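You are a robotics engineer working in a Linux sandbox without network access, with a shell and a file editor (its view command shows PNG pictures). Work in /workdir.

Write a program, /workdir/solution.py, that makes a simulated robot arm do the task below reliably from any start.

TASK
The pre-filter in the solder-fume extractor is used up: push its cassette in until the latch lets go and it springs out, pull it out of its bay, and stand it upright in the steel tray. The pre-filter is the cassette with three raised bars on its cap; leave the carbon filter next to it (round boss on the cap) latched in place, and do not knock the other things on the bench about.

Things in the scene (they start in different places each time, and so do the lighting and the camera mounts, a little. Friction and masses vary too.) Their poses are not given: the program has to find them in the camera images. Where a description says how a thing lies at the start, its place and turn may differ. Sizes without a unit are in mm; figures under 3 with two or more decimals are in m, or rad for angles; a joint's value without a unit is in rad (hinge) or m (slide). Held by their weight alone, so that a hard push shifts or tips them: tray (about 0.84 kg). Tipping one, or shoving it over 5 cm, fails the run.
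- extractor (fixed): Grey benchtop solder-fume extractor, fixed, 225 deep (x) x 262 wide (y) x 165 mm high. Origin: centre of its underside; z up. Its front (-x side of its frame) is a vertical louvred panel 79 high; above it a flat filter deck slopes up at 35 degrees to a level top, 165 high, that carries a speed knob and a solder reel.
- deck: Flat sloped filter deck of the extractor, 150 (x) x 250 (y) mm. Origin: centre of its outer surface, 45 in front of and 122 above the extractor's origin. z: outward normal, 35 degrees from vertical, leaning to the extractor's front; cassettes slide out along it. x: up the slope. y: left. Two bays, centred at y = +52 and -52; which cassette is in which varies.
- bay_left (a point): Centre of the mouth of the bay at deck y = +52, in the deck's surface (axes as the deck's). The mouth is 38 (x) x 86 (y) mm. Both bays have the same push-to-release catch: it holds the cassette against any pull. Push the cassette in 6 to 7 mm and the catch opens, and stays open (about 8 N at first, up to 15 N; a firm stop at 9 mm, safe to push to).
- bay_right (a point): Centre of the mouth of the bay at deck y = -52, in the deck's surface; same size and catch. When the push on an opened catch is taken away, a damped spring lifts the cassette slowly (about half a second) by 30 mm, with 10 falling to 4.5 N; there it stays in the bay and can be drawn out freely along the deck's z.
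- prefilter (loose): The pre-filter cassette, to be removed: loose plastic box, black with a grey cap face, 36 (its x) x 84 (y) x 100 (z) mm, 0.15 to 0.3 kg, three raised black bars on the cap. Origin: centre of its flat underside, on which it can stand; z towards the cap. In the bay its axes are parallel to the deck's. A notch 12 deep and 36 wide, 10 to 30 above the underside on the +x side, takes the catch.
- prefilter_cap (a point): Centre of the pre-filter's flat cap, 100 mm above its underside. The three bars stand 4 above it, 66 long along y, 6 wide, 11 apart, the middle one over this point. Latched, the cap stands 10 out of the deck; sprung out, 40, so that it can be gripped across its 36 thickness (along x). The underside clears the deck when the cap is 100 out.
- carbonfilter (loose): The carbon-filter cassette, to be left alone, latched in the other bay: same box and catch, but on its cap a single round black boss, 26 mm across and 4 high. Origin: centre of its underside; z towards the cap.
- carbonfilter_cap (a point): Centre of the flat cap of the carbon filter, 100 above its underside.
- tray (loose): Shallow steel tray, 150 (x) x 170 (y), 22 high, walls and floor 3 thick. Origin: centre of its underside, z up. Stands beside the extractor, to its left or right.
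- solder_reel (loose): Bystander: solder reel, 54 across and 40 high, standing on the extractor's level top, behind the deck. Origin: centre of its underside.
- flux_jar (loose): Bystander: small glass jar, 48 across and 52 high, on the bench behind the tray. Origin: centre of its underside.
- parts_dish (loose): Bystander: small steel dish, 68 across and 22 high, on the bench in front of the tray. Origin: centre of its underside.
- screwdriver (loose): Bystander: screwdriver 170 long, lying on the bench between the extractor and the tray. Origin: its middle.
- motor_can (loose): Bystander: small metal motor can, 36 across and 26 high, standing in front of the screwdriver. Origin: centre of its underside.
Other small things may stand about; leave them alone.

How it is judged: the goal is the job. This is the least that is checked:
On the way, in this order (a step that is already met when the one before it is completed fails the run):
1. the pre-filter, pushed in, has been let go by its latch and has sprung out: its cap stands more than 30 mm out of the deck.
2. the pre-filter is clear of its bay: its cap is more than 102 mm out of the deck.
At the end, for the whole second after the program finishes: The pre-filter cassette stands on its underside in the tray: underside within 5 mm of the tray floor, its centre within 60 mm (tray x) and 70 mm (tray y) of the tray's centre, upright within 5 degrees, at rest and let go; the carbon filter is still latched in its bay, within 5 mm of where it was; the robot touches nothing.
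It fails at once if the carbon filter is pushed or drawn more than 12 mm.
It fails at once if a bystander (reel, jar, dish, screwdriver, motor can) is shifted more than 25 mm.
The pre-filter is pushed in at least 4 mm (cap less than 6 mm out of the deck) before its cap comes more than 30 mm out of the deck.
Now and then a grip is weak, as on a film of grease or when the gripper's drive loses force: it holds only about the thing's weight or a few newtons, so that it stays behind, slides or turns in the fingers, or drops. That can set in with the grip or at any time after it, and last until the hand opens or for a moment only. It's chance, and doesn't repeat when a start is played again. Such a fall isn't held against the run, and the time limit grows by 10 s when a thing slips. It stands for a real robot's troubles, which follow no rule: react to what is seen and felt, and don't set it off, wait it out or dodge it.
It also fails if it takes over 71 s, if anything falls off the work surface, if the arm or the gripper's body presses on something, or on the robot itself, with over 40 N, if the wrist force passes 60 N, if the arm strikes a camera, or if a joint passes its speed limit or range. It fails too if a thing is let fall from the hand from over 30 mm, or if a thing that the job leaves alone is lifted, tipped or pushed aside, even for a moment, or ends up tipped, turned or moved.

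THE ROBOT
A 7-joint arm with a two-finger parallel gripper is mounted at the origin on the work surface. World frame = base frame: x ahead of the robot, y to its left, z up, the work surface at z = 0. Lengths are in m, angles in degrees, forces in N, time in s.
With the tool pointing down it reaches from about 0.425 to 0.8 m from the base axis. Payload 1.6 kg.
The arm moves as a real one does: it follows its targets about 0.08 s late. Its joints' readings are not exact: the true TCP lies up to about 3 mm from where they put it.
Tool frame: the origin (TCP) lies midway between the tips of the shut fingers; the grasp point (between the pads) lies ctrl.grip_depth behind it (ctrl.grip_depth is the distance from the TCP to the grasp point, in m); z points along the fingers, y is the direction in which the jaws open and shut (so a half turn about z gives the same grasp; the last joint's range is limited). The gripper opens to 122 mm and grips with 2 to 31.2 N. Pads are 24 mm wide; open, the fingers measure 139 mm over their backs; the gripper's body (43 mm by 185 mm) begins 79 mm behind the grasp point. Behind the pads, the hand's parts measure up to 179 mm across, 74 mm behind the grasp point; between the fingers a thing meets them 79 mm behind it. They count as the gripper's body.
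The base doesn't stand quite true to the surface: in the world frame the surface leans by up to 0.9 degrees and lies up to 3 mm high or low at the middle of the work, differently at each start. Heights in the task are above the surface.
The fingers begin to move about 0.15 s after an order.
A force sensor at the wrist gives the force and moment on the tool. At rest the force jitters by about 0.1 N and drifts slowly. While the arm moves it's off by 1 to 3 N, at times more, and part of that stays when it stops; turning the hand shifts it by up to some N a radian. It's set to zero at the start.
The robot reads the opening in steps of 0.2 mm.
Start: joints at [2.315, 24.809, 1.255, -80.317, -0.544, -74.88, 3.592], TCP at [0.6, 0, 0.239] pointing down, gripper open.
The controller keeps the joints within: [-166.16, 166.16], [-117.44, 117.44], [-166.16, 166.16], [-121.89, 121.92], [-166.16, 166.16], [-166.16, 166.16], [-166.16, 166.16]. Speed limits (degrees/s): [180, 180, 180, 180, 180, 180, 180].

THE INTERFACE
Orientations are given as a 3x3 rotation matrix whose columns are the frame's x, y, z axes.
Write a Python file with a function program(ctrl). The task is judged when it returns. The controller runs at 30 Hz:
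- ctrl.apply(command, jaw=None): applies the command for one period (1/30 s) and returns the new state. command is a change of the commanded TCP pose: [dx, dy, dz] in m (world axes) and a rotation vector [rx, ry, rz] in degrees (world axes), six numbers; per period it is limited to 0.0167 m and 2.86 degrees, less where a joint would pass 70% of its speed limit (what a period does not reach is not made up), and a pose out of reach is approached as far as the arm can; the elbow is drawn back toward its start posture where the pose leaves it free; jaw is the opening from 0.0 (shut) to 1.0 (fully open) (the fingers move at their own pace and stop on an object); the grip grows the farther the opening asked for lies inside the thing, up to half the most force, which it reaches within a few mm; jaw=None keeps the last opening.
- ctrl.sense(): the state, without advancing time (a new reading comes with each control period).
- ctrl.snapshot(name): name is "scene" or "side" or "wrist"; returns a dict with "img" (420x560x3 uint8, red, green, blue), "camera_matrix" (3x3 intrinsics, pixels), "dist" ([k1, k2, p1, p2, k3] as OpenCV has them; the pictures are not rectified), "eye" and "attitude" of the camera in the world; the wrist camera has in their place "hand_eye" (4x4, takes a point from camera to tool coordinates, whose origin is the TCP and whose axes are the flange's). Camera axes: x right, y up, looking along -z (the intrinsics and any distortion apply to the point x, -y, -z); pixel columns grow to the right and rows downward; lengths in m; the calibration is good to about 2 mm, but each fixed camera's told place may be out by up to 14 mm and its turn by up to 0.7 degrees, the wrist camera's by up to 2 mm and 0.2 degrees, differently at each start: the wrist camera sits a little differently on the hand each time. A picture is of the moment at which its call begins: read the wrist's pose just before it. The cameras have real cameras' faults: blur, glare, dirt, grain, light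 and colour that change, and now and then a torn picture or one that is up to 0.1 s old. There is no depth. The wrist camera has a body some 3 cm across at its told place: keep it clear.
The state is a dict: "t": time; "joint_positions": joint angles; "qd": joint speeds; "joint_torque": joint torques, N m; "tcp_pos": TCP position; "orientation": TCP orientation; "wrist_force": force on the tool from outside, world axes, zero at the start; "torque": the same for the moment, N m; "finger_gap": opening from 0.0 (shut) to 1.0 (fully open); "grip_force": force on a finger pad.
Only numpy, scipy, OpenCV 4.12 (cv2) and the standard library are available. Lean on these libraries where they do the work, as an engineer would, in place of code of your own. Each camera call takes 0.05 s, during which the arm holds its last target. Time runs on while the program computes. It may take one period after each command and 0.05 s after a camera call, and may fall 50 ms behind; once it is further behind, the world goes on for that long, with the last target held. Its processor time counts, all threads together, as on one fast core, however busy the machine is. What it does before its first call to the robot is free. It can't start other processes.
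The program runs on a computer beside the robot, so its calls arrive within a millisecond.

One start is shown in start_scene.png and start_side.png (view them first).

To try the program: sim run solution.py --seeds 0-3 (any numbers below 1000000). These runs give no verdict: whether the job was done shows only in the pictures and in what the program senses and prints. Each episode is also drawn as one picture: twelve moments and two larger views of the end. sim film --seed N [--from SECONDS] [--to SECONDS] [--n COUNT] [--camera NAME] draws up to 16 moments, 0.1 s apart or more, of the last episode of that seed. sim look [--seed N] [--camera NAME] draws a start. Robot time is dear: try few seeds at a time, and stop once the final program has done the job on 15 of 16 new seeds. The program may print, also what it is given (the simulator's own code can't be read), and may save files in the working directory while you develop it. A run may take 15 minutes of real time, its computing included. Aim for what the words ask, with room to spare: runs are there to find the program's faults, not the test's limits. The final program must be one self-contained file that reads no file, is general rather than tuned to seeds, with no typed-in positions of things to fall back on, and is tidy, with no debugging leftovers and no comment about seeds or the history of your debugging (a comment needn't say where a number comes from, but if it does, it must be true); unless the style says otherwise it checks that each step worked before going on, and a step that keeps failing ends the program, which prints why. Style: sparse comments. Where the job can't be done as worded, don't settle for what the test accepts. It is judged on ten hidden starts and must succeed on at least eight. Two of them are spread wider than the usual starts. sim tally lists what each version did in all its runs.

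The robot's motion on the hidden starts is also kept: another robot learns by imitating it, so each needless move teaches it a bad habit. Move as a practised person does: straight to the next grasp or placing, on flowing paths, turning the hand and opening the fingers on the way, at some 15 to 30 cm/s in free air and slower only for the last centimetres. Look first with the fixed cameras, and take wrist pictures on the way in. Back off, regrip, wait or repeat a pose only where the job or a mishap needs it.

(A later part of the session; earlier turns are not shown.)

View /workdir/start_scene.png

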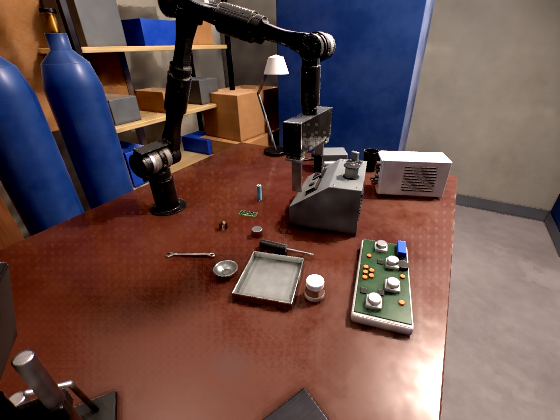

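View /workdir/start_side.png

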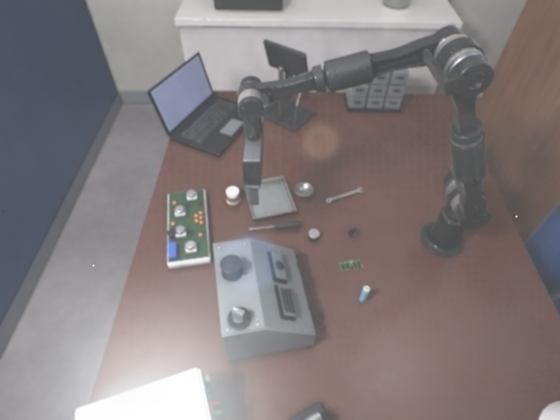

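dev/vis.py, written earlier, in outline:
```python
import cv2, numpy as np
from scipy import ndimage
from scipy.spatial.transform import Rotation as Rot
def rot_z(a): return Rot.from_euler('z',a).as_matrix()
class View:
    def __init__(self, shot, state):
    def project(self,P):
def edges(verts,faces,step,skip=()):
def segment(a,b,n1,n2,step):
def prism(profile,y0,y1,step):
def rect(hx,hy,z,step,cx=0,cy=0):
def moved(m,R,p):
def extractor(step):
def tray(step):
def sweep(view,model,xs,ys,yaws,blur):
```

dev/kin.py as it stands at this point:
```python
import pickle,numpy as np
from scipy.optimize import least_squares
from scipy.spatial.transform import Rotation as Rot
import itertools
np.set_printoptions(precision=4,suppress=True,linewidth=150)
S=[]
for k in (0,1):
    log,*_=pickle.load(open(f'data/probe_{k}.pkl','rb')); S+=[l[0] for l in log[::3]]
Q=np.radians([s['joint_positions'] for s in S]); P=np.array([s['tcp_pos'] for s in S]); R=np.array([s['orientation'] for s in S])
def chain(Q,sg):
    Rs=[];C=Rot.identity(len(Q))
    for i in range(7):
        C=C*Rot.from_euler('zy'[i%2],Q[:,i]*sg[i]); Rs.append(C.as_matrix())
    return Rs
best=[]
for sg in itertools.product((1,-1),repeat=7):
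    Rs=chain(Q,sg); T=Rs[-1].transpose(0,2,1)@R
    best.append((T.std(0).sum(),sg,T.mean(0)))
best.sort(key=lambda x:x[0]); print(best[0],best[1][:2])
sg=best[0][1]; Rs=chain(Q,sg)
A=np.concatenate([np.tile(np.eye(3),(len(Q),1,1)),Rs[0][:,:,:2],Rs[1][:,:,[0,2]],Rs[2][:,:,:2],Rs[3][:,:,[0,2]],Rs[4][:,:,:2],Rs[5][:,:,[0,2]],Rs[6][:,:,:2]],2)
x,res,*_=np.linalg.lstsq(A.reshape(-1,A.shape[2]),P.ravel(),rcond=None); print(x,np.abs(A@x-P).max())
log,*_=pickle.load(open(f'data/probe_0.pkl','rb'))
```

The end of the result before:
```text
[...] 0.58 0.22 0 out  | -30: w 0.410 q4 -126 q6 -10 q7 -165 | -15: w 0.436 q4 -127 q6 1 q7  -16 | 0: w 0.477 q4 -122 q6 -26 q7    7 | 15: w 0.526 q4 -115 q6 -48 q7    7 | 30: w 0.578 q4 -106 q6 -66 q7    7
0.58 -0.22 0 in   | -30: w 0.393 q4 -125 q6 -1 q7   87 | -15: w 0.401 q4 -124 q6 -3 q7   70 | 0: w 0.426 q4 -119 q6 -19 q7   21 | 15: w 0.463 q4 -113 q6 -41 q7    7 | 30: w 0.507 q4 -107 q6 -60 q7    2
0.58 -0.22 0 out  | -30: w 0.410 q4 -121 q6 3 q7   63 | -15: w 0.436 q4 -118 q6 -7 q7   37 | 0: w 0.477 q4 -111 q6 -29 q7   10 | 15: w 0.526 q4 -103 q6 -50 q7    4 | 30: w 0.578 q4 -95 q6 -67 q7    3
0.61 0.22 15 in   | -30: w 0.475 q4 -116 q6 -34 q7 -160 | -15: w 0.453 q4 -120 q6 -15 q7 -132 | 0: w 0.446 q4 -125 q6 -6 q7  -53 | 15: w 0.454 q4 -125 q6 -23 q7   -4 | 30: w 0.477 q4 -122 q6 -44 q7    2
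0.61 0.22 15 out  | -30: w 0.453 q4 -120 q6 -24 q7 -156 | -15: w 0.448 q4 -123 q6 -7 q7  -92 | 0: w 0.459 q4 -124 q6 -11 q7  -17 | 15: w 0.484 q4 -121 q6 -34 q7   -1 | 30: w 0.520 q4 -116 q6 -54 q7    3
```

```bash
cd /workdir; cat >> dev/vis.py <<'E'

def refine(views,model,R,p,sigma,reaches):
    """pose fit; sigma: prior sd of (x,y,z,rx,ry,rz) about the starting pose"""
    n=len(views); x=np.zeros(6+3*n)
    prior=np.r_[sigma,np.repeat([.008 if v.fixed else .0015 for v in views],3)]
    for reach in reaches:
        Rc=Rot.from_rotvec(x[3:6]).as_matrix()@R
        m=model@Rc.T; H=np.diag(1/prior**2); g=-x/prior**2; hits=[]
        for i,v in enumerate(views):
            P=m[:,0]+p+x[:3]+x[6+3*i:9+3*i]; ray=v.eye-P
            k=((ray*m[:,2]).sum(1)>0)|((ray*m[:,3]).sum(1)>0)
            h=-ray[k]@v.M.T; uv=h[:,:2]/h[:,2:]
            dP=(v.M[None,:2]-uv[:,:,None]*v.M[2])/h[:,2,None,None]
            t=np.einsum('nij,nj->ni',dP,m[k,1]); nr=t[:,::-1]*[1,-1]/np.linalg.norm(t,axis=1)[:,None]
            r=reach*(1 if v.fixed else 1.5)
            s=np.arange(-np.ceil(r*2),np.ceil(r*2)+.1,.5)
            q=(uv[:,None]+s[:,None]*nr[:,None]).astype(np.float32)
            J=cv2.remap(v.J,q,None,cv2.INTER_LINEAR)
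            a,b=nr[:,:1],nr[:,1:]
            e=np.sqrt(np.maximum(J[...,0]*(a*a-2*b*b)+J[...,1]*(b*b-2*a*a)+6*J[...,2]*a*b,0))
            peak=(e>=np.roll(e,1,1))&(e>=np.roll(e,-1,1)); peak[:,[0,-1]]=False
            sc=peak*e/(e+.04)*np.exp(-.5*(s/r)**2)
            j=sc.argmax(1); w=sc.max(1)**2/(1+(s[j]/(.5*r))**2)
            A=np.zeros((len(j),len(x))); d=np.einsum('ni,nij->nj',nr,dP)
            A[:,:3]=A[:,6+3*i:9+3*i]=d; A[:,3:6]=np.cross(m[k,0],d)
            H+=A.T@(A*w[:,None])/4; g+=A.T@(w*s[j])/4; hits.append(w.mean())
        x+=np.linalg.solve(H,g)
    return Rot.from_rotvec(x[3:6]).as_matrix()@R,p+x[:3],x[6:].reshape(-1,3),hits
def rectify(v,R,p,xs,ys,h):
    G=np.stack(np.meshgrid(xs,ys,[h],indexing='ij'),-1)[:,:,0]
    return cv2.remap(v.img,v.project(G@R.T+p).astype(np.float32),None,cv2.INTER_CUBIC)
E
cat > dev/t3.py <<'E'
import sys,pickle,time; sys.path.insert(0,'dev')
from vis import *
np.set_printoptions(precision=4,suppress=True,linewidth=150)
for k in (0,1):
    log,shots,p,a=pickle.load(open(f'data/probe_{k}.pkl','rb'))
    V=[View(s[1],s[2]) for s in shots]
    sg=[.02,.02,.003,.008,.008,.1]
    R,p,o,h=refine(V[:3],extractor(.008),rot_z(a),p,sg,[6,5,4,3,3,2,2,1.5]); print(p,Rot.from_matrix(R).as_rotvec(degrees=True),o.ravel(),np.array(h))
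    for v in V[3:7]:
        R2,p2,o,h=refine([v],extractor(.005),R,p,[.005,.005,.005,.008,.008,.03],[4,3,3,2,2,1.5]); print(' ',p2+o[0],Rot.from_matrix(R2).as_rotvec(degrees=True),np.array(h),(R@DECK_R).T@(p2+o[0]+R2@DECK_P-p-R@DECK_P))
    R,p,o,h=refine(V[:7],extractor(.005),R,p,sg,[3,3,2,2,1.5,1.5]); print(p,Rot.from_matrix(R).as_rotvec(degrees=True))
    ims=[]
    for i in (2,3,5,6):
        im=cv2.resize(V[i].img[...,::-1],None,fx=1.7,fy=1.7,interpolation=cv2.INTER_CUBIC); draw(V[i],moved(extractor(.005),R,p+o[i]),im); ims.append(im)
    cv2.imwrite(f'pics/p{k}.png',np.vstack([np.hstack(ims[:2]),np.hstack(ims[2:])]))
    ims=[]
    for i in (4,6):
      for hh in (0.001,.01):
        im=rectify(V[i],R@DECK_R,p+o[i]+R@DECK_P,np.arange(-.04,.04,.0002),np.arange(-.14,.14,.0002),hh)[...,::-1].copy()
        for x in range(0,400,50): im[x,::4]=(0,255,0)
        for y in range(0,1400,50): im[::4,y]=(0,255,0)
        ims.append(im)
    cv2.imwrite(f'pics/r{k}.png',np.vstack(ims))
E
python3 dev/t3.py
```

```text
[ 0.5417 -0.2267  0.0037] [0.1058 0.1081 2.8481] [ 0.0015 -0.0001 -0.0058 -0.0066 -0.0043  0.0034  0.0002  0.0001  0.001 ] [0.3115 0.1965 0.1869]
  [ 0.5417 -0.226   0.0007] [0.3003 0.0156 3.1025] [0.2101] [-0.0019  0.     -0.0025]
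  [ 0.5447 -0.2257 -0.0003] [0.2646 0.3865 2.8687] [0.2299] [ 0.0007  0.0004 -0.0052]
  [ 0.5406 -0.2267  0.0008] [ 0.1482 -0.4315  2.8414] [0.1513] [-0.0038 -0.     -0.0014]
  [ 0.5426 -0.2277  0.001 ] [0.0198 0.1194 2.0184] [0.1249] [-0.0008 -0.0003 -0.0028]
[ 0.5424 -0.2264  0.0019] [0.2215 0.2973 2.8239]
[ 0.5639  0.2137 -0.0037] [  0.1971  -0.1395 -14.2037] [-0.0011 -0.0037  0.0064  0.0073 -0.0019  0.0007 -0.0002  0.0002 -0.0012] [0.2483 0.1314 0.2131]
  [0.5596 0.2157 0.0026] [ -0.1054  -0.6375 -14.202 ] [0.2286] [-0.0014  0.0014  0.0081]
  [0.5618 0.216  0.0036] [  0.4297   0.3431 -14.1639] [0.1986] [0.0033 0.0013 0.0072]
  [ 0.5644  0.2163 -0.0033] [  0.6119  -0.911  -14.4914] [0.1692] [-0.0015  0.0018  0.0008]
  [0.5582 0.2174 0.0022] [  0.768    0.0739 -14.4867] [0.1364] [-0.0012  0.0013  0.0084]
[ 0.563   0.2158 -0.0016] [  0.6163  -0.8651 -14.2904]
```

View /workdir/pics/p0.png

View /workdir/pics/r0.png

View /workdir/pics/p1.png

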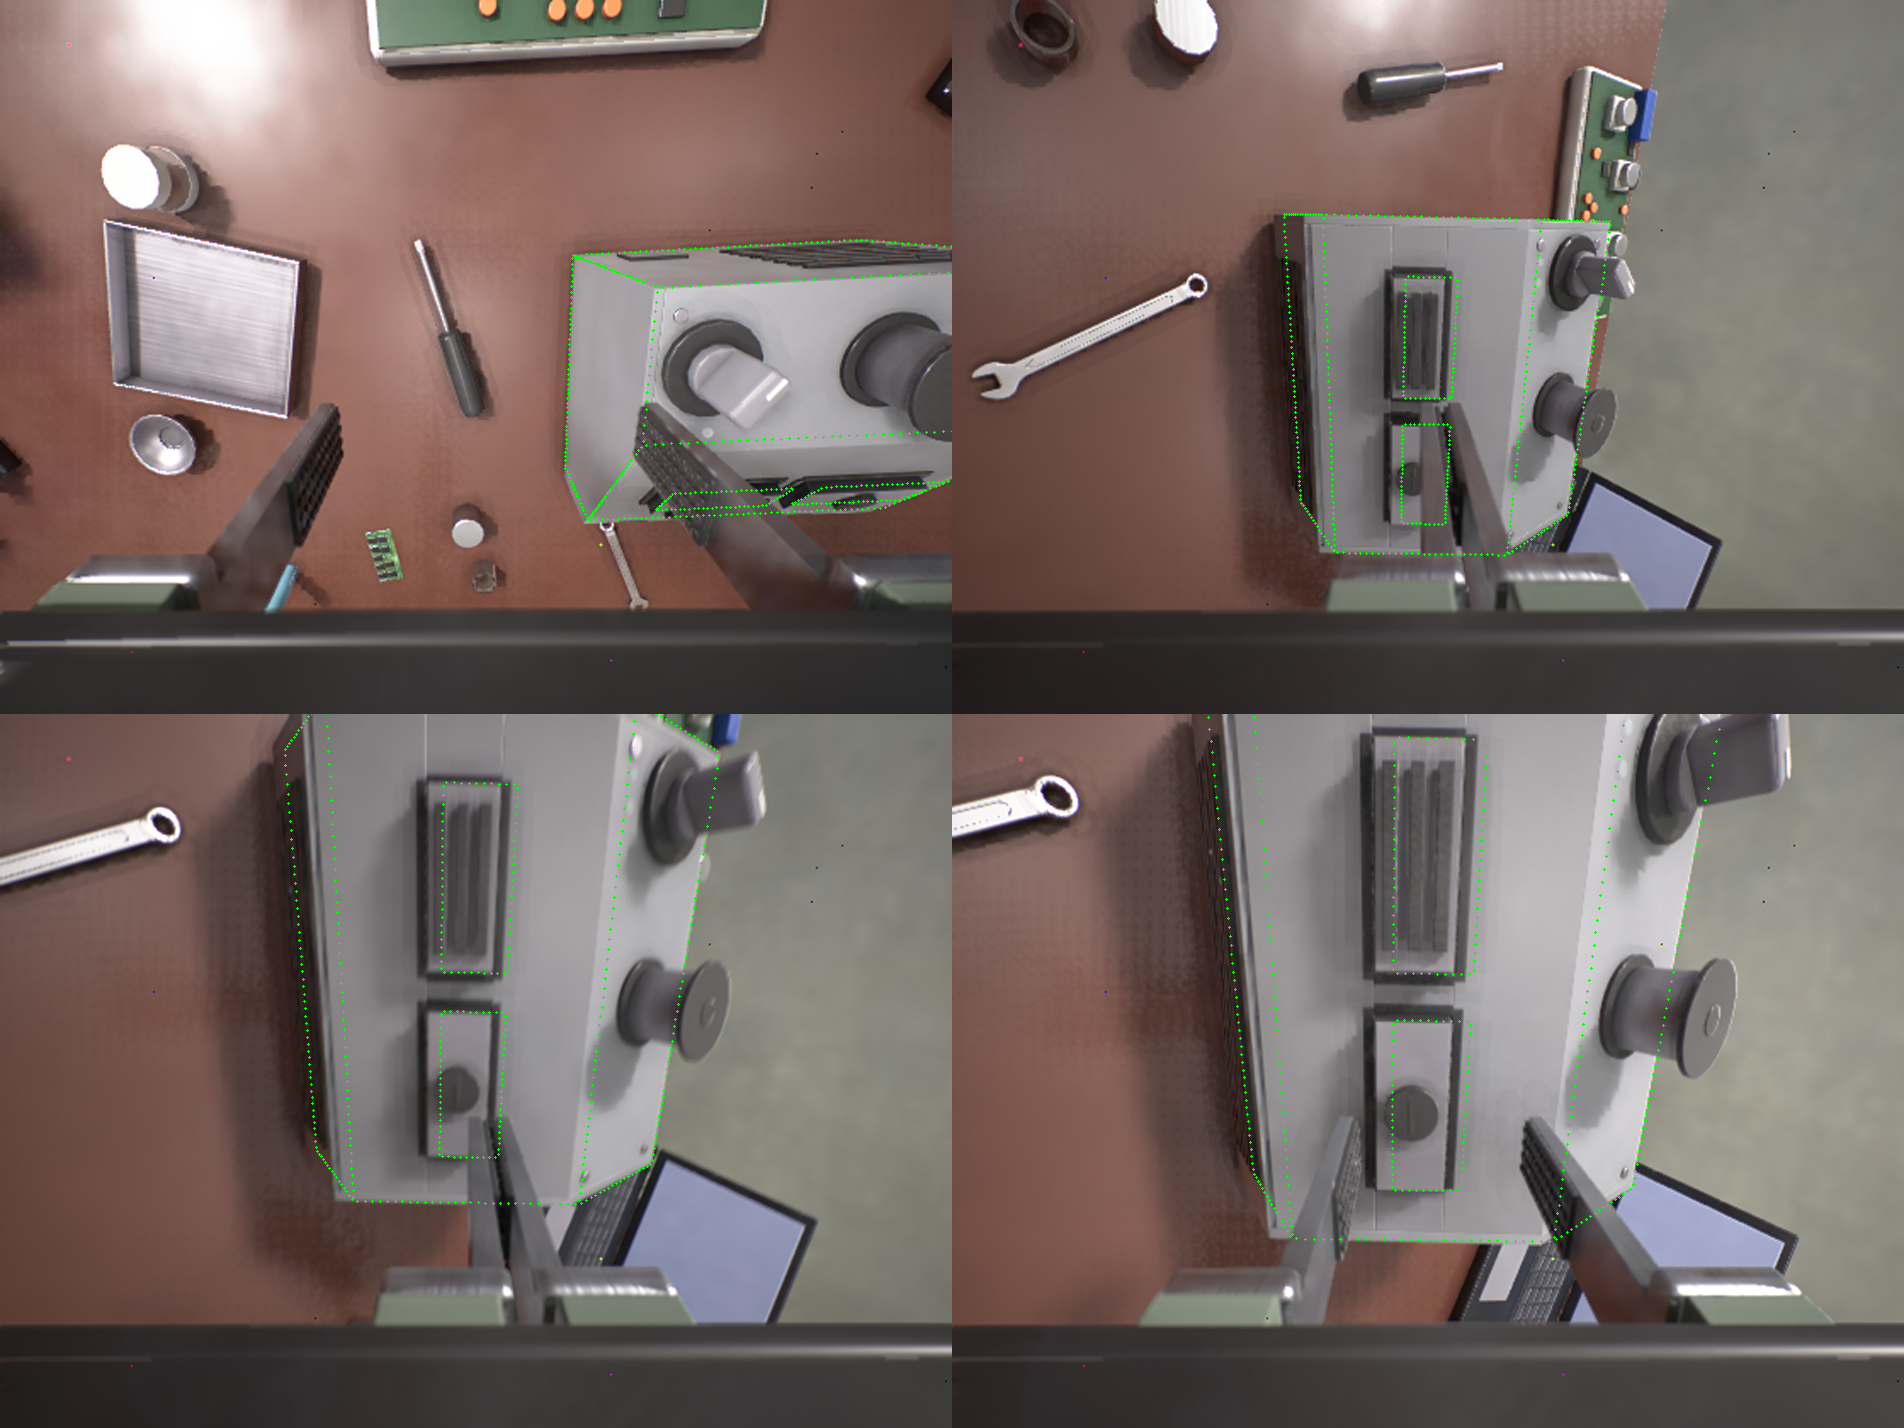

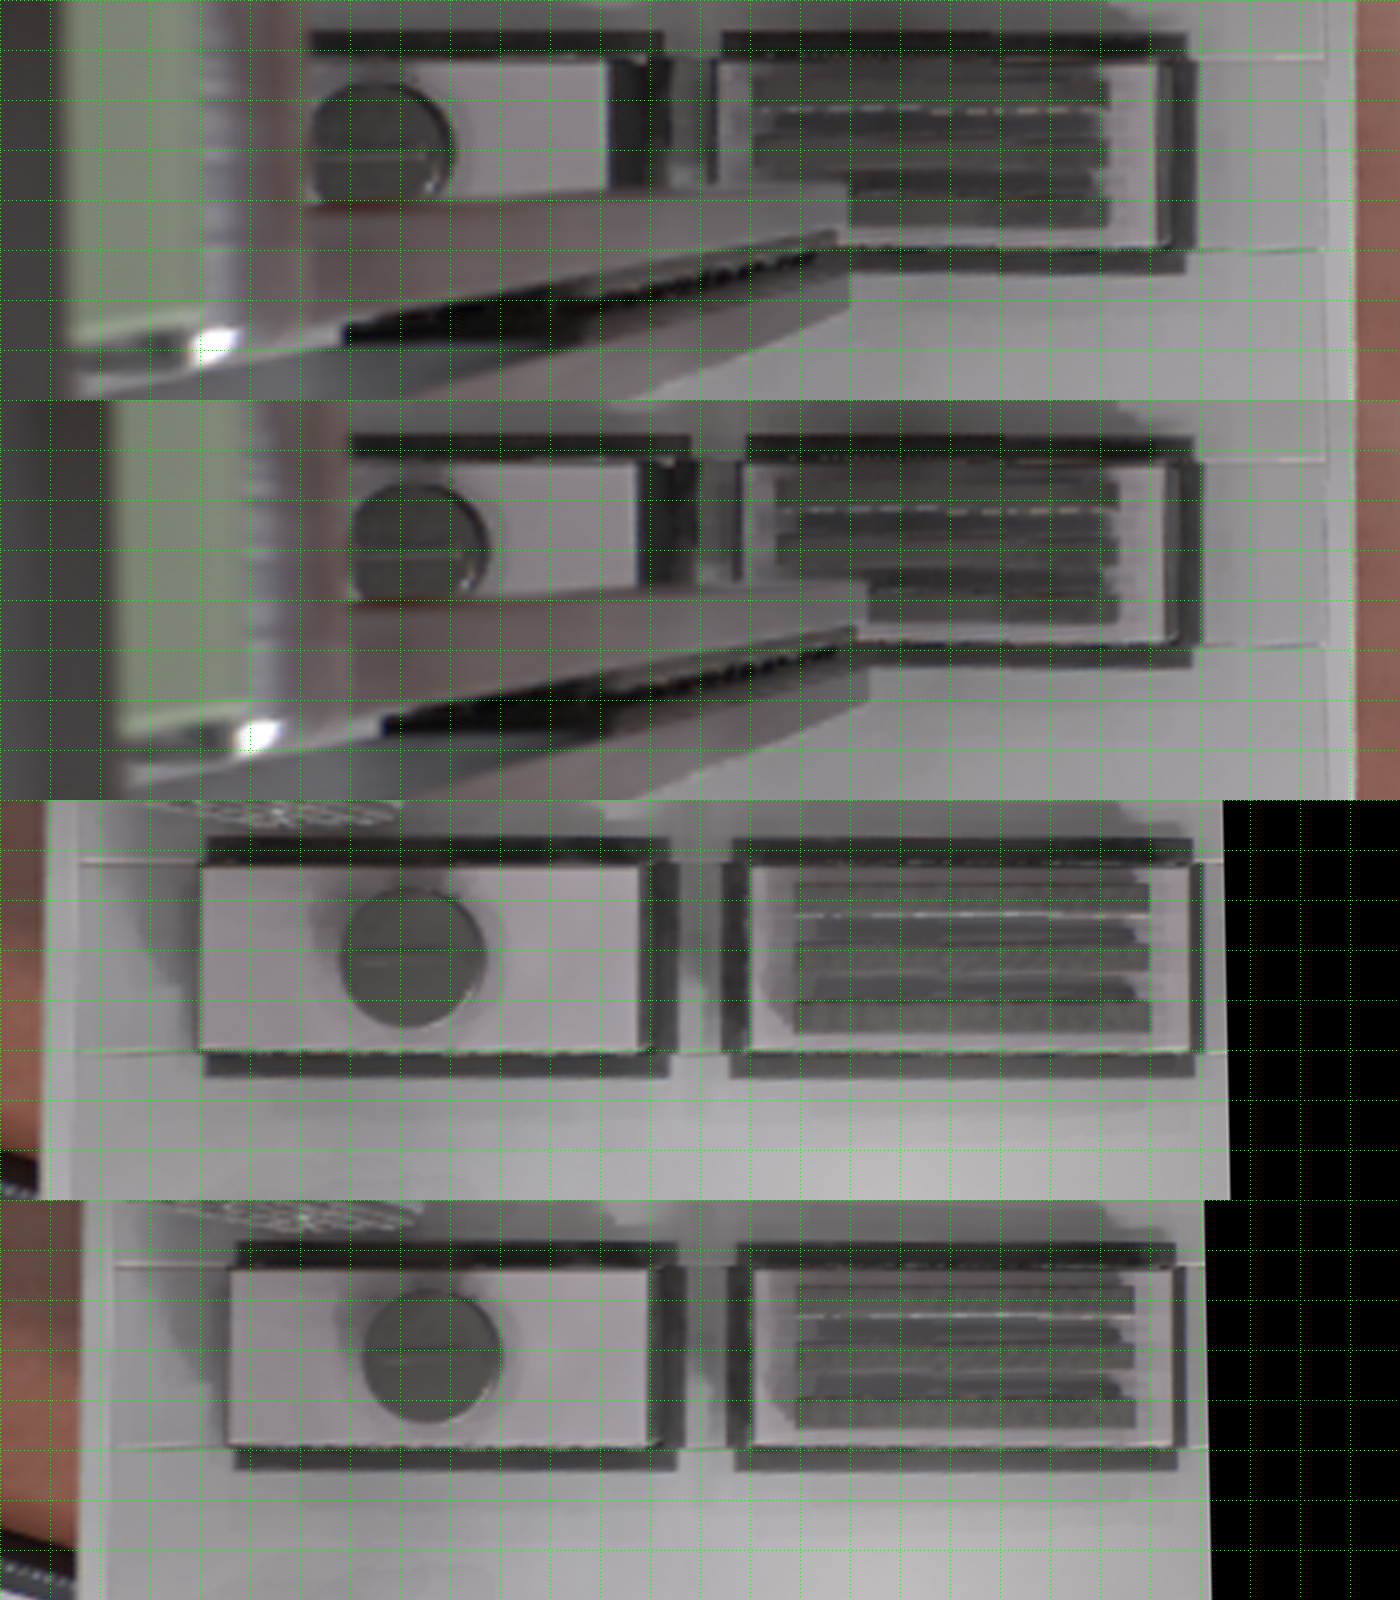

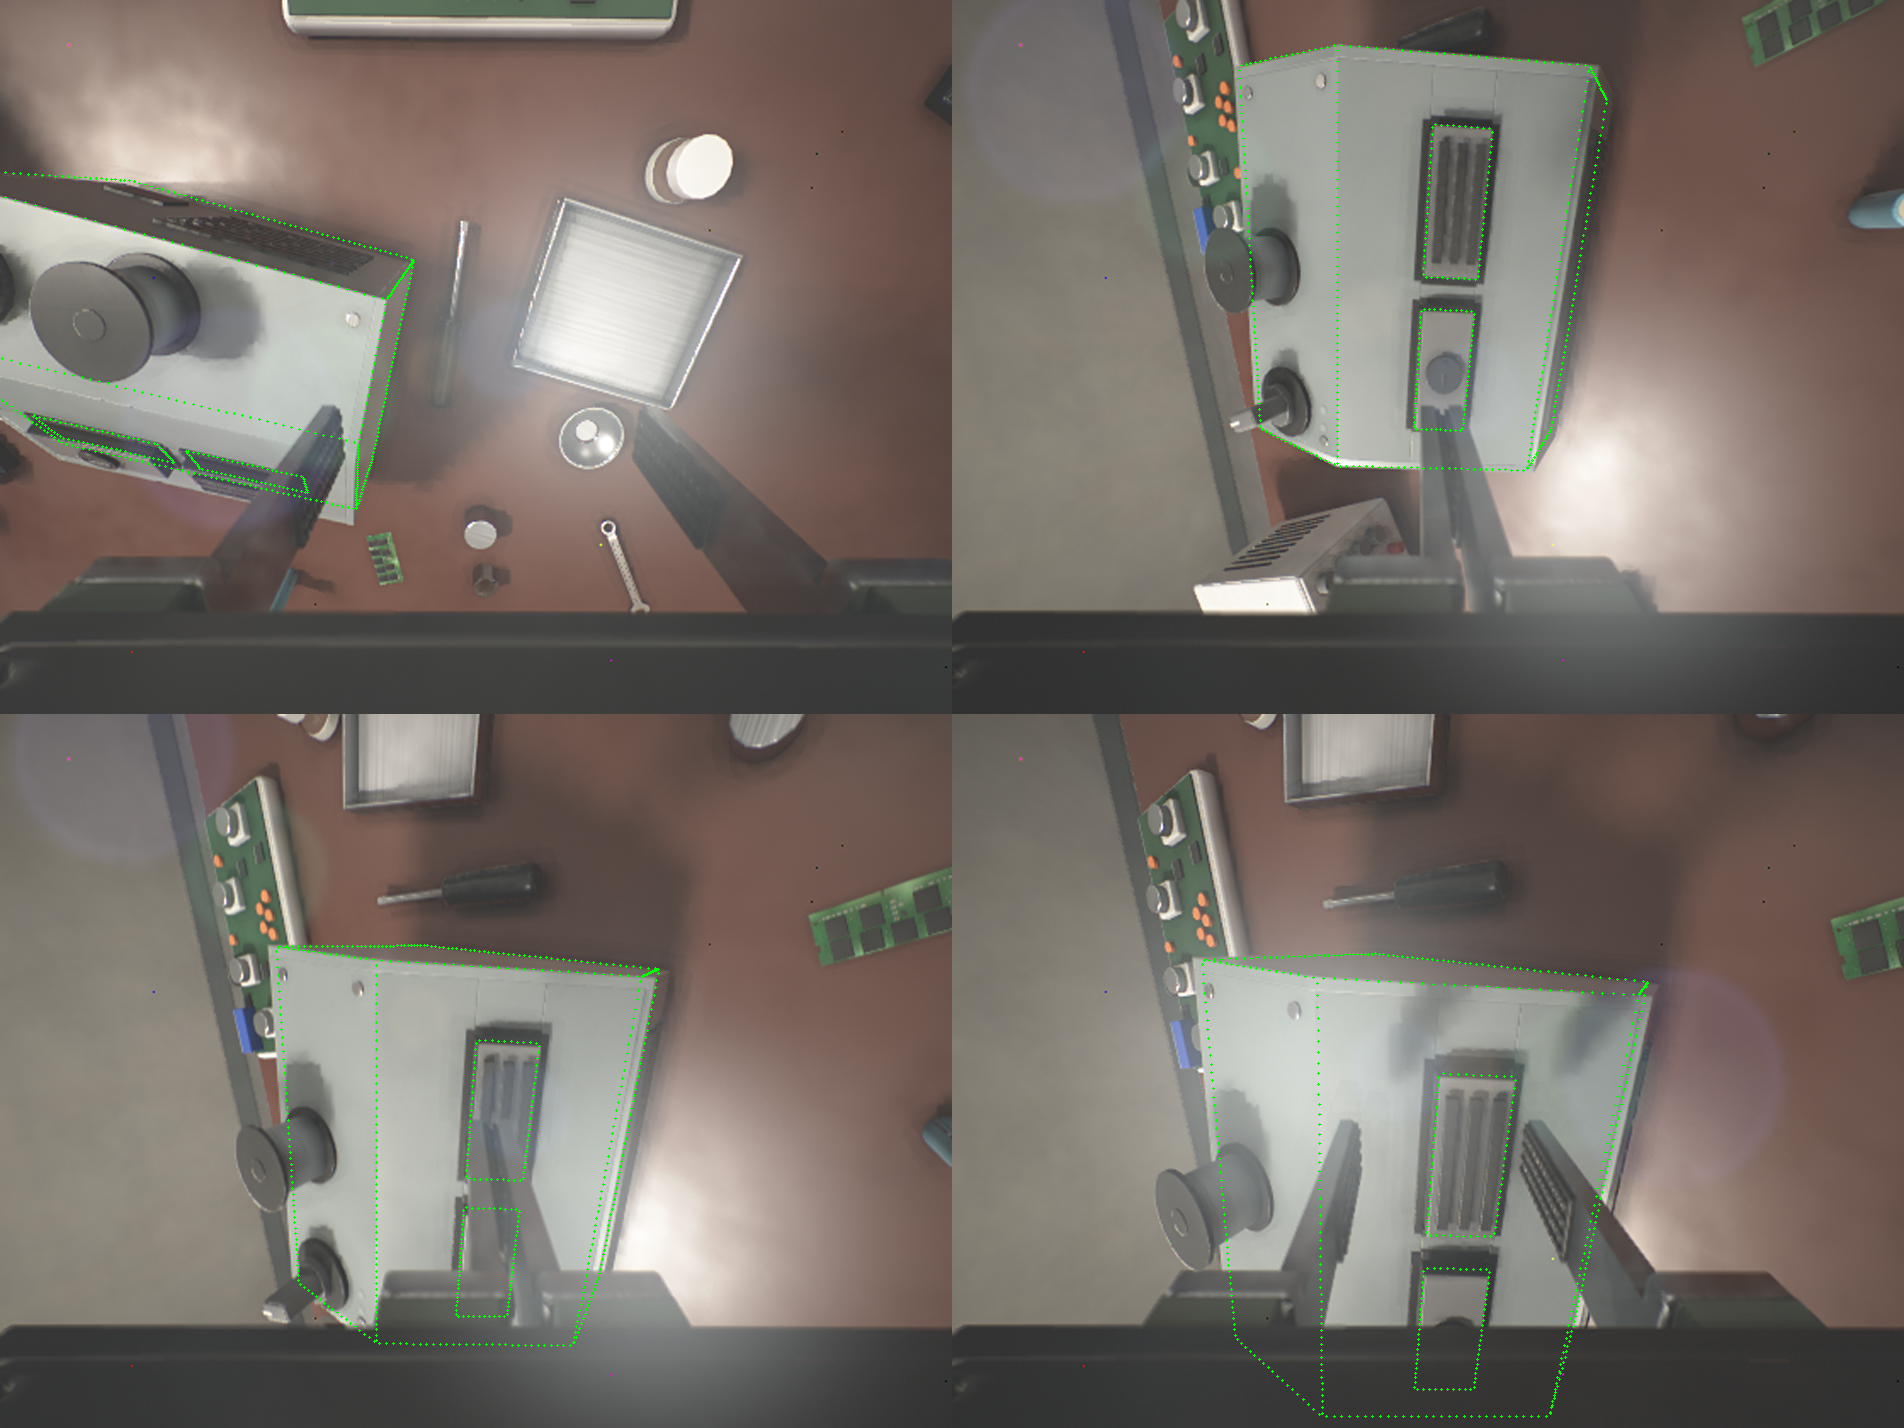

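```bash
cd /workdir; cat > dev/vis.py <<'E'
import cv2
import numpy as np
from scipy import ndimage
from scipy.spatial.transform import Rotation

cv2.setNumThreads(1)
X, Y, Z = np.eye(3)
def turn(axis, angle):
    return Rotation.from_rotvec(np.asarray(axis, float) * angle).as_matrix()
DECK_R = turn(Y, np.radians(-35))
DECK_P = np.array([-0.045, 0, 0.122])
BAYS = (0.052, -0.052)
PROFILE = [(-0.110, 0), (-0.110, 0.0765), (0.0164, 0.165), (0.110, 0.165), (0.110, 0)]

# An edge model has one row per sample: point, tangent, the normals of the two
# faces that meet there, and the direction to the brighter side (zero if unknown).
def segment(a, b, step, normals=(Z, Z), bright=0 * Z):
    a, b = np.array(a, float), np.array(b, float)
    length = np.linalg.norm(b - a)
    count = max(1, round(length / step))
    return np.array([[a + (b - a) * (i + 0.5) / count, (b - a) / length, *normals, bright]
                     for i in range(count)])

def rectangle(centre, hx, hy, step, outside=0):
    sides = [(X * hx, Y * hy), (-X * hx, Y * hy), (Y * hy, X * hx), (-Y * hy, X * hx)]
    return np.vstack([segment(centre + out - along, centre + out + along, step,
                              bright=outside * np.sign(out)) for out, along in sides])

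def prism(profile, half, step):
    pts = [np.array([x, 0, z]) for x, z in profile]
    rims = list(zip(pts, pts[1:] + pts[:1]))
    normals = [np.cross(b - a, Y) / np.linalg.norm(b - a) for a, b in rims]
    parts = []
    for i, (a, b) in enumerate(rims):
        parts.append(segment(a - half * Y, a + half * Y, step, (normals[i - 1], normals[i])))
        parts += [segment(a + half * s, b + half * s, step, (normals[i], s)) for s in (Y, -Y)]
    return np.vstack(parts)

def moved(model, R, p):
    model = model @ R.T
    model[:, 0] += p
    return model

def bay_model(y, out, step):
    return np.vstack([rectangle(np.array([0, y, out]), 0.018, 0.042, step, -1),
                      rectangle(np.array([0, y, 0.001]), 0.024, 0.048, step, 1)])

def extractor_model(step, cap_step):
    bays = [moved(bay_model(y, 0.010, cap_step), DECK_R, DECK_P) for y in BAYS]
    return np.vstack([prism(PROFILE, 0.131, step)] + bays)

def tray_model(step):
    return rectangle(0.022 * Z, 0.074, 0.084, step)

class View:
    def __init__(self, shot, state):
        K, img = np.array(shot["camera_matrix"], float), shot["img"]
        self.fixed = "eye" in shot
        if self.fixed:
            self.eye, attitude = np.array(shot["eye"]), np.array(shot["attitude"])
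            img = cv2.undistort(img, K, np.array(shot["dist"]))
        else:
            mount, R = np.array(shot["hand_eye"]), state["orientation"]
            self.eye, attitude = state["tcp_pos"] + R @ mount[:3, 3], R @ mount[:3, :3]
        self.img=img
        self.M = K @ np.diag([1.0, -1, -1]) @ attitude.T
        self.free = np.ones(img.shape[:2], np.float32)
        if not self.fixed:
            self.hide_hand(state)
        colour = cv2.log(cv2.GaussianBlur(img.astype(np.float32), (0, 0), 0.9) + 25)
        mean = np.full((1, 3), 1 / 3)
        self.grey = cv2.transform(colour, mean)
        colour = cv2.transform(colour, 2 * np.eye(3) - mean)
        gx, gy = (cv2.Sobel(colour, -1, *d, scale=1 / 8) for d in ((1, 0), (0, 1)))
        self.tensor = cv2.merge([cv2.transform(a * b, mean) * self.free for a, b in ((gx, gx), (gy, gy), (gx, gy))])

    def hide_hand(self, state):
        gap = state["finger_gap"] * 0.061
        boxes = [((-0.024, 0.024), (-0.095, 0.095), (-0.135, -0.096))]
        for s in (1, -1):
            boxes.append(((-0.014, 0.014), (s * (gap - 0.002), s * (gap + 0.011)), (-0.09, 0.002)))
            boxes.append(((-0.019, 0.019), (s * (gap - 0.002), s * (gap + 0.035)), (-0.1, -0.076)))
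        for box in boxes:
            corners = np.array(np.meshgrid(*box)).reshape(3, -1).T
            uv = self.project(corners @ state["orientation"].T + state["tcp_pos"])
            cv2.fillConvexPoly(self.free, cv2.convexHull(uv.astype(np.int32)), 0)

    def project(self, points):
        h = (points - self.eye) @ self.M.T
        return h[..., :2] / h[..., 2:]

    def field(self, blur):
        xx, yy, xy = cv2.split(self.tensor)
        energy = xx + yy
        energy += 4 * np.median(energy[::4, ::4]) + 0.015 ** 2
        return cv2.GaussianBlur(cv2.merge([(yy - xx) / energy, -2 * xy / energy]), (0, 0), blur)

def lookup(image, uv):
    return cv2.remap(image, uv.astype(np.float32), None, cv2.INTER_LINEAR)

def sweep(view, field, model, places, turns):
    """Edge agreement of the model for every turn (rows) and place (columns)."""
    rays = (places - view.eye).astype(np.float32)
    M = view.M.T.astype(np.float32)
    origin = rays @ M
    scores = []
    for R in turns:
        point, tangent, n1, n2, _ = (model @ R.T).astype(np.float32).transpose(1, 0, 2)
        hp, ht = point @ M, tangent @ M
        w = 1 / (origin[:, 2:] + hp[:, 2])
        u, v = (origin[:, :1] + hp[:, 0]) * w, (origin[:, 1:2] + hp[:, 1]) * w
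        du, dv = ht[:, 0] - u * ht[:, 2], ht[:, 1] - v * ht[:, 2]
        f = cv2.remap(field, u, v, cv2.INTER_NEAREST)
        seen = (rays @ n1.T < -(point * n1).sum(1)) | (rays @ n2.T < -(point * n2).sum(1))
        uu, vv = du * du, dv * dv
        scores.append(((f[..., 0] * (uu - vv) + f[..., 1] * 2 * du * dv) / (uu + vv + 1e-9) * seen).mean(1))
    return np.array(scores)

def refine(views, model, R, p, sigma, reaches, dbg=None):
    """Fit a pose to the edges. Each view may be shifted within its calibration error."""
    x = np.zeros(6 + 3 * len(views))
    prior = np.r_[sigma, np.repeat([0.008 if v.fixed else 0.001 for v in views], 3)] ** -2.0
    for reach in reaches:
        m = model @ (Rotation.from_rotvec(x[3:6]).as_matrix() @ R).T
        H, g, support = np.diag(prior), -x * prior, []
        for i, view in enumerate(views):
            own = slice(6 + 3 * i, 9 + 3 * i)
            rays = m[:, 0] + p + x[:3] + x[own] - view.eye
            h = rays @ view.M.T
            uv = h[:, :2] / h[:, 2:]
            seen = (np.einsum("ni,nki->nk", rays, m[:, 2:4]) < 0).any(1) & (lookup(view.free, uv[None])[0] > 0.5)
            if not seen.any():
                support.append(0.0)
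                continue
            e, uv = m[seen], uv[seen]
            jac = (view.M[:2] - uv[:, :, None] * view.M[2]) / h[seen, 2, None, None]
            normal = np.einsum("nij,nj->ni", jac, e[:, 1])[:, ::-1] * [1, -1]
            normal /= np.linalg.norm(normal, axis=1, keepdims=True)
            rate = np.einsum("ni,nij->nj", normal, jac)
            r = reach * (1 if view.fixed else 1.5)
            offsets = np.arange(-np.ceil(2 * r), np.ceil(2 * r) + 0.1, 0.5)
            line = uv[:, None] + offsets[:, None] * normal[:, None]
            a, b = normal.T
            across = np.einsum("nkc,nc->nk", lookup(view.tensor, line), np.c_[a * a - 2 * b * b, b * b - 2 * a * a, 6 * a * b])
            edge = np.sqrt(np.maximum(across, 0))
            peak = (edge >= np.roll(edge, 1, 1)) & (edge >= np.roll(edge, -1, 1))
            peak &= np.gradient(lookup(view.grey, line), axis=1) * (rate * e[:, 4]).sum(1, keepdims=True) >= 0
            peak[:, [0, -1]] = False
            merit = peak * edge / (edge + 0.04) * np.exp(-0.5 * (offsets / r) ** 2)
            miss = offsets[merit.argmax(1)]
            weight = merit.max(1) ** 2 / (1 + (2 * miss / r) ** 2)
            A = np.zeros((len(e), len(x)))
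            A[:, :3] = A[:, own] = rate
            A[:, 3:6] = np.cross(e[:, 0], rate)
            H += A.T @ (A * weight[:, None]) / 4
            g += A.T @ (weight * miss) / 4
            support.append(weight.mean())
            if dbg is not None: dbg[i]=(np.where(seen)[0],rate,miss,weight)
        x += np.linalg.solve(H, g)
    return Rotation.from_rotvec(x[3:6]).as_matrix() @ R, p + x[:3], x[6:].reshape(-1, 3), np.array(support)
E
cat > dev/util.py <<'E'
import cv2,numpy as np
def draw(view,m,img,col=(0,255,0)):
    seen=(((view.eye-m[:,0])*m[:,2]).sum(1)>0)|(((view.eye-m[:,0])*m[:,3]).sum(1)>0)
    sc=img.shape[1]/560
    for p in view.project(m[seen,0]):
        cv2.circle(img,tuple(int(x) for x in np.clip((p+.5)*sc,-9999,9999)),1,col,-1)
E
cat > dev/t3.py <<'E'
import sys,pickle,time; sys.path.insert(0,'dev')
from vis import *; from util import *
np.set_printoptions(precision=4,suppress=True,linewidth=150)
for k in (0,1):
    log,shots,p,a=pickle.load(open(f'data/probe_{k}.pkl','rb'))
    V=[View(s[1],s[2]) for s in shots]
    sg=[.02,.02,.003,.008,.008,.1]
    R,p,o,h=refine(V[:3],extractor_model(.008,.008),turn(Z,a),p,sg,[6,5,4,3,3,2,2,1.5]); print(p,Rotation.from_matrix(R).as_rotvec(degrees=True),o.ravel(),np.array(h))
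    D,c=R@DECK_R,p+R@DECK_P
    deck=np.vstack([bay_model(y,.01,.003) for y in BAYS])
    for v in V[3:7]:
        R2,p2,o,h=refine([v],deck,D,c,[.005,.005,.005,.008,.008,.03],[6,5,4,3,3,2,2,1.5]); print(' ',Rotation.from_matrix(R2@DECK_R.T).as_rotvec(degrees=True),h,D.T@(p2+o[0]-c))
    D,c,o,h=refine(V[3:7],deck,D,c,[.005,.005,.005,.008,.008,.03],[6,5,4,3,3,2,2,1.5]); R=D@DECK_R.T; p=c-R@DECK_P; print(p,o)
    ims=[]
    o=np.vstack([np.zeros((3,3)),o])
    for i in (2,3,4,6):
        im=cv2.resize((V[i].img[...,::-1]*(.6+.4*V[i].free[...,None])).astype(np.uint8),None,fx=1.7,fy=1.7,interpolation=cv2.INTER_CUBIC); draw(V[i],moved(extractor_model(.008,.004),R,p+o[i]),im); ims.append(im)
    cv2.imwrite(f'pics/p{k}.png',np.vstack([np.hstack(ims[:2]),np.hstack(ims[2:])]))
E
python3 dev/t3.py
```

```text
[ 0.5384 -0.2268  0.0023] [ 0.0984 -0.1415  2.762 ] [ 0.0003  0.0022 -0.0082 -0.002  -0.0062  0.0034  0.      0.0001  0.0003] [0.3141 0.2334 0.3248]
  [ 0.0929 -0.177   2.8394] [0.5543] [-0.0055 -0.0007 -0.0033]
  [ 0.0653 -0.1668  2.5757] [0.5506] [-0.0055 -0.0006 -0.0024]
  [ 0.1248 -0.1407  2.7126] [0.4999] [-0.0048 -0.0001 -0.0034]
  [ 0.318  -0.1069  2.8934] [0.5309] [-0.0047 -0.0002 -0.0031]
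[ 0.5361 -0.2269 -0.0032] [[-0.0003 -0.0003 -0.0004]
 [-0.0004 -0.0002 -0.    ]
 [ 0.0004  0.0002 -0.0001]
 [ 0.0003  0.0002  0.0002]]
[0.5602 0.2143 0.0053] [  0.6245   0.4896 -14.0692] [ 0.0003 -0.0051  0.0037  0.0142  0.0121 -0.0059 -0.0002 -0.0001  0.0006] [0.1945 0.1912 0.2905]
  [  0.6189   0.544  -14.3557] [0.5013] [-0.0061  0.0022 -0.0029]
  [  0.6435   0.4794 -14.3826] [0.4541] [-0.0062  0.0023 -0.0028]
  [  0.6406   0.4797 -14.2232] [0.4215] [-0.0055  0.0023 -0.0017]
  [  0.7409   0.4377 -14.211 ] [0.3263] [-0.0054  0.0032 -0.002 ]
[ 0.5575  0.2175 -0.0002] [[-0.0002 -0.0002 -0.0003]
 [-0.0004 -0.0002 -0.0003]
 [ 0.0002 -0.      0.    ]
 [ 0.0003  0.0005  0.0003]]
```

View /workdir/pics/p0.png

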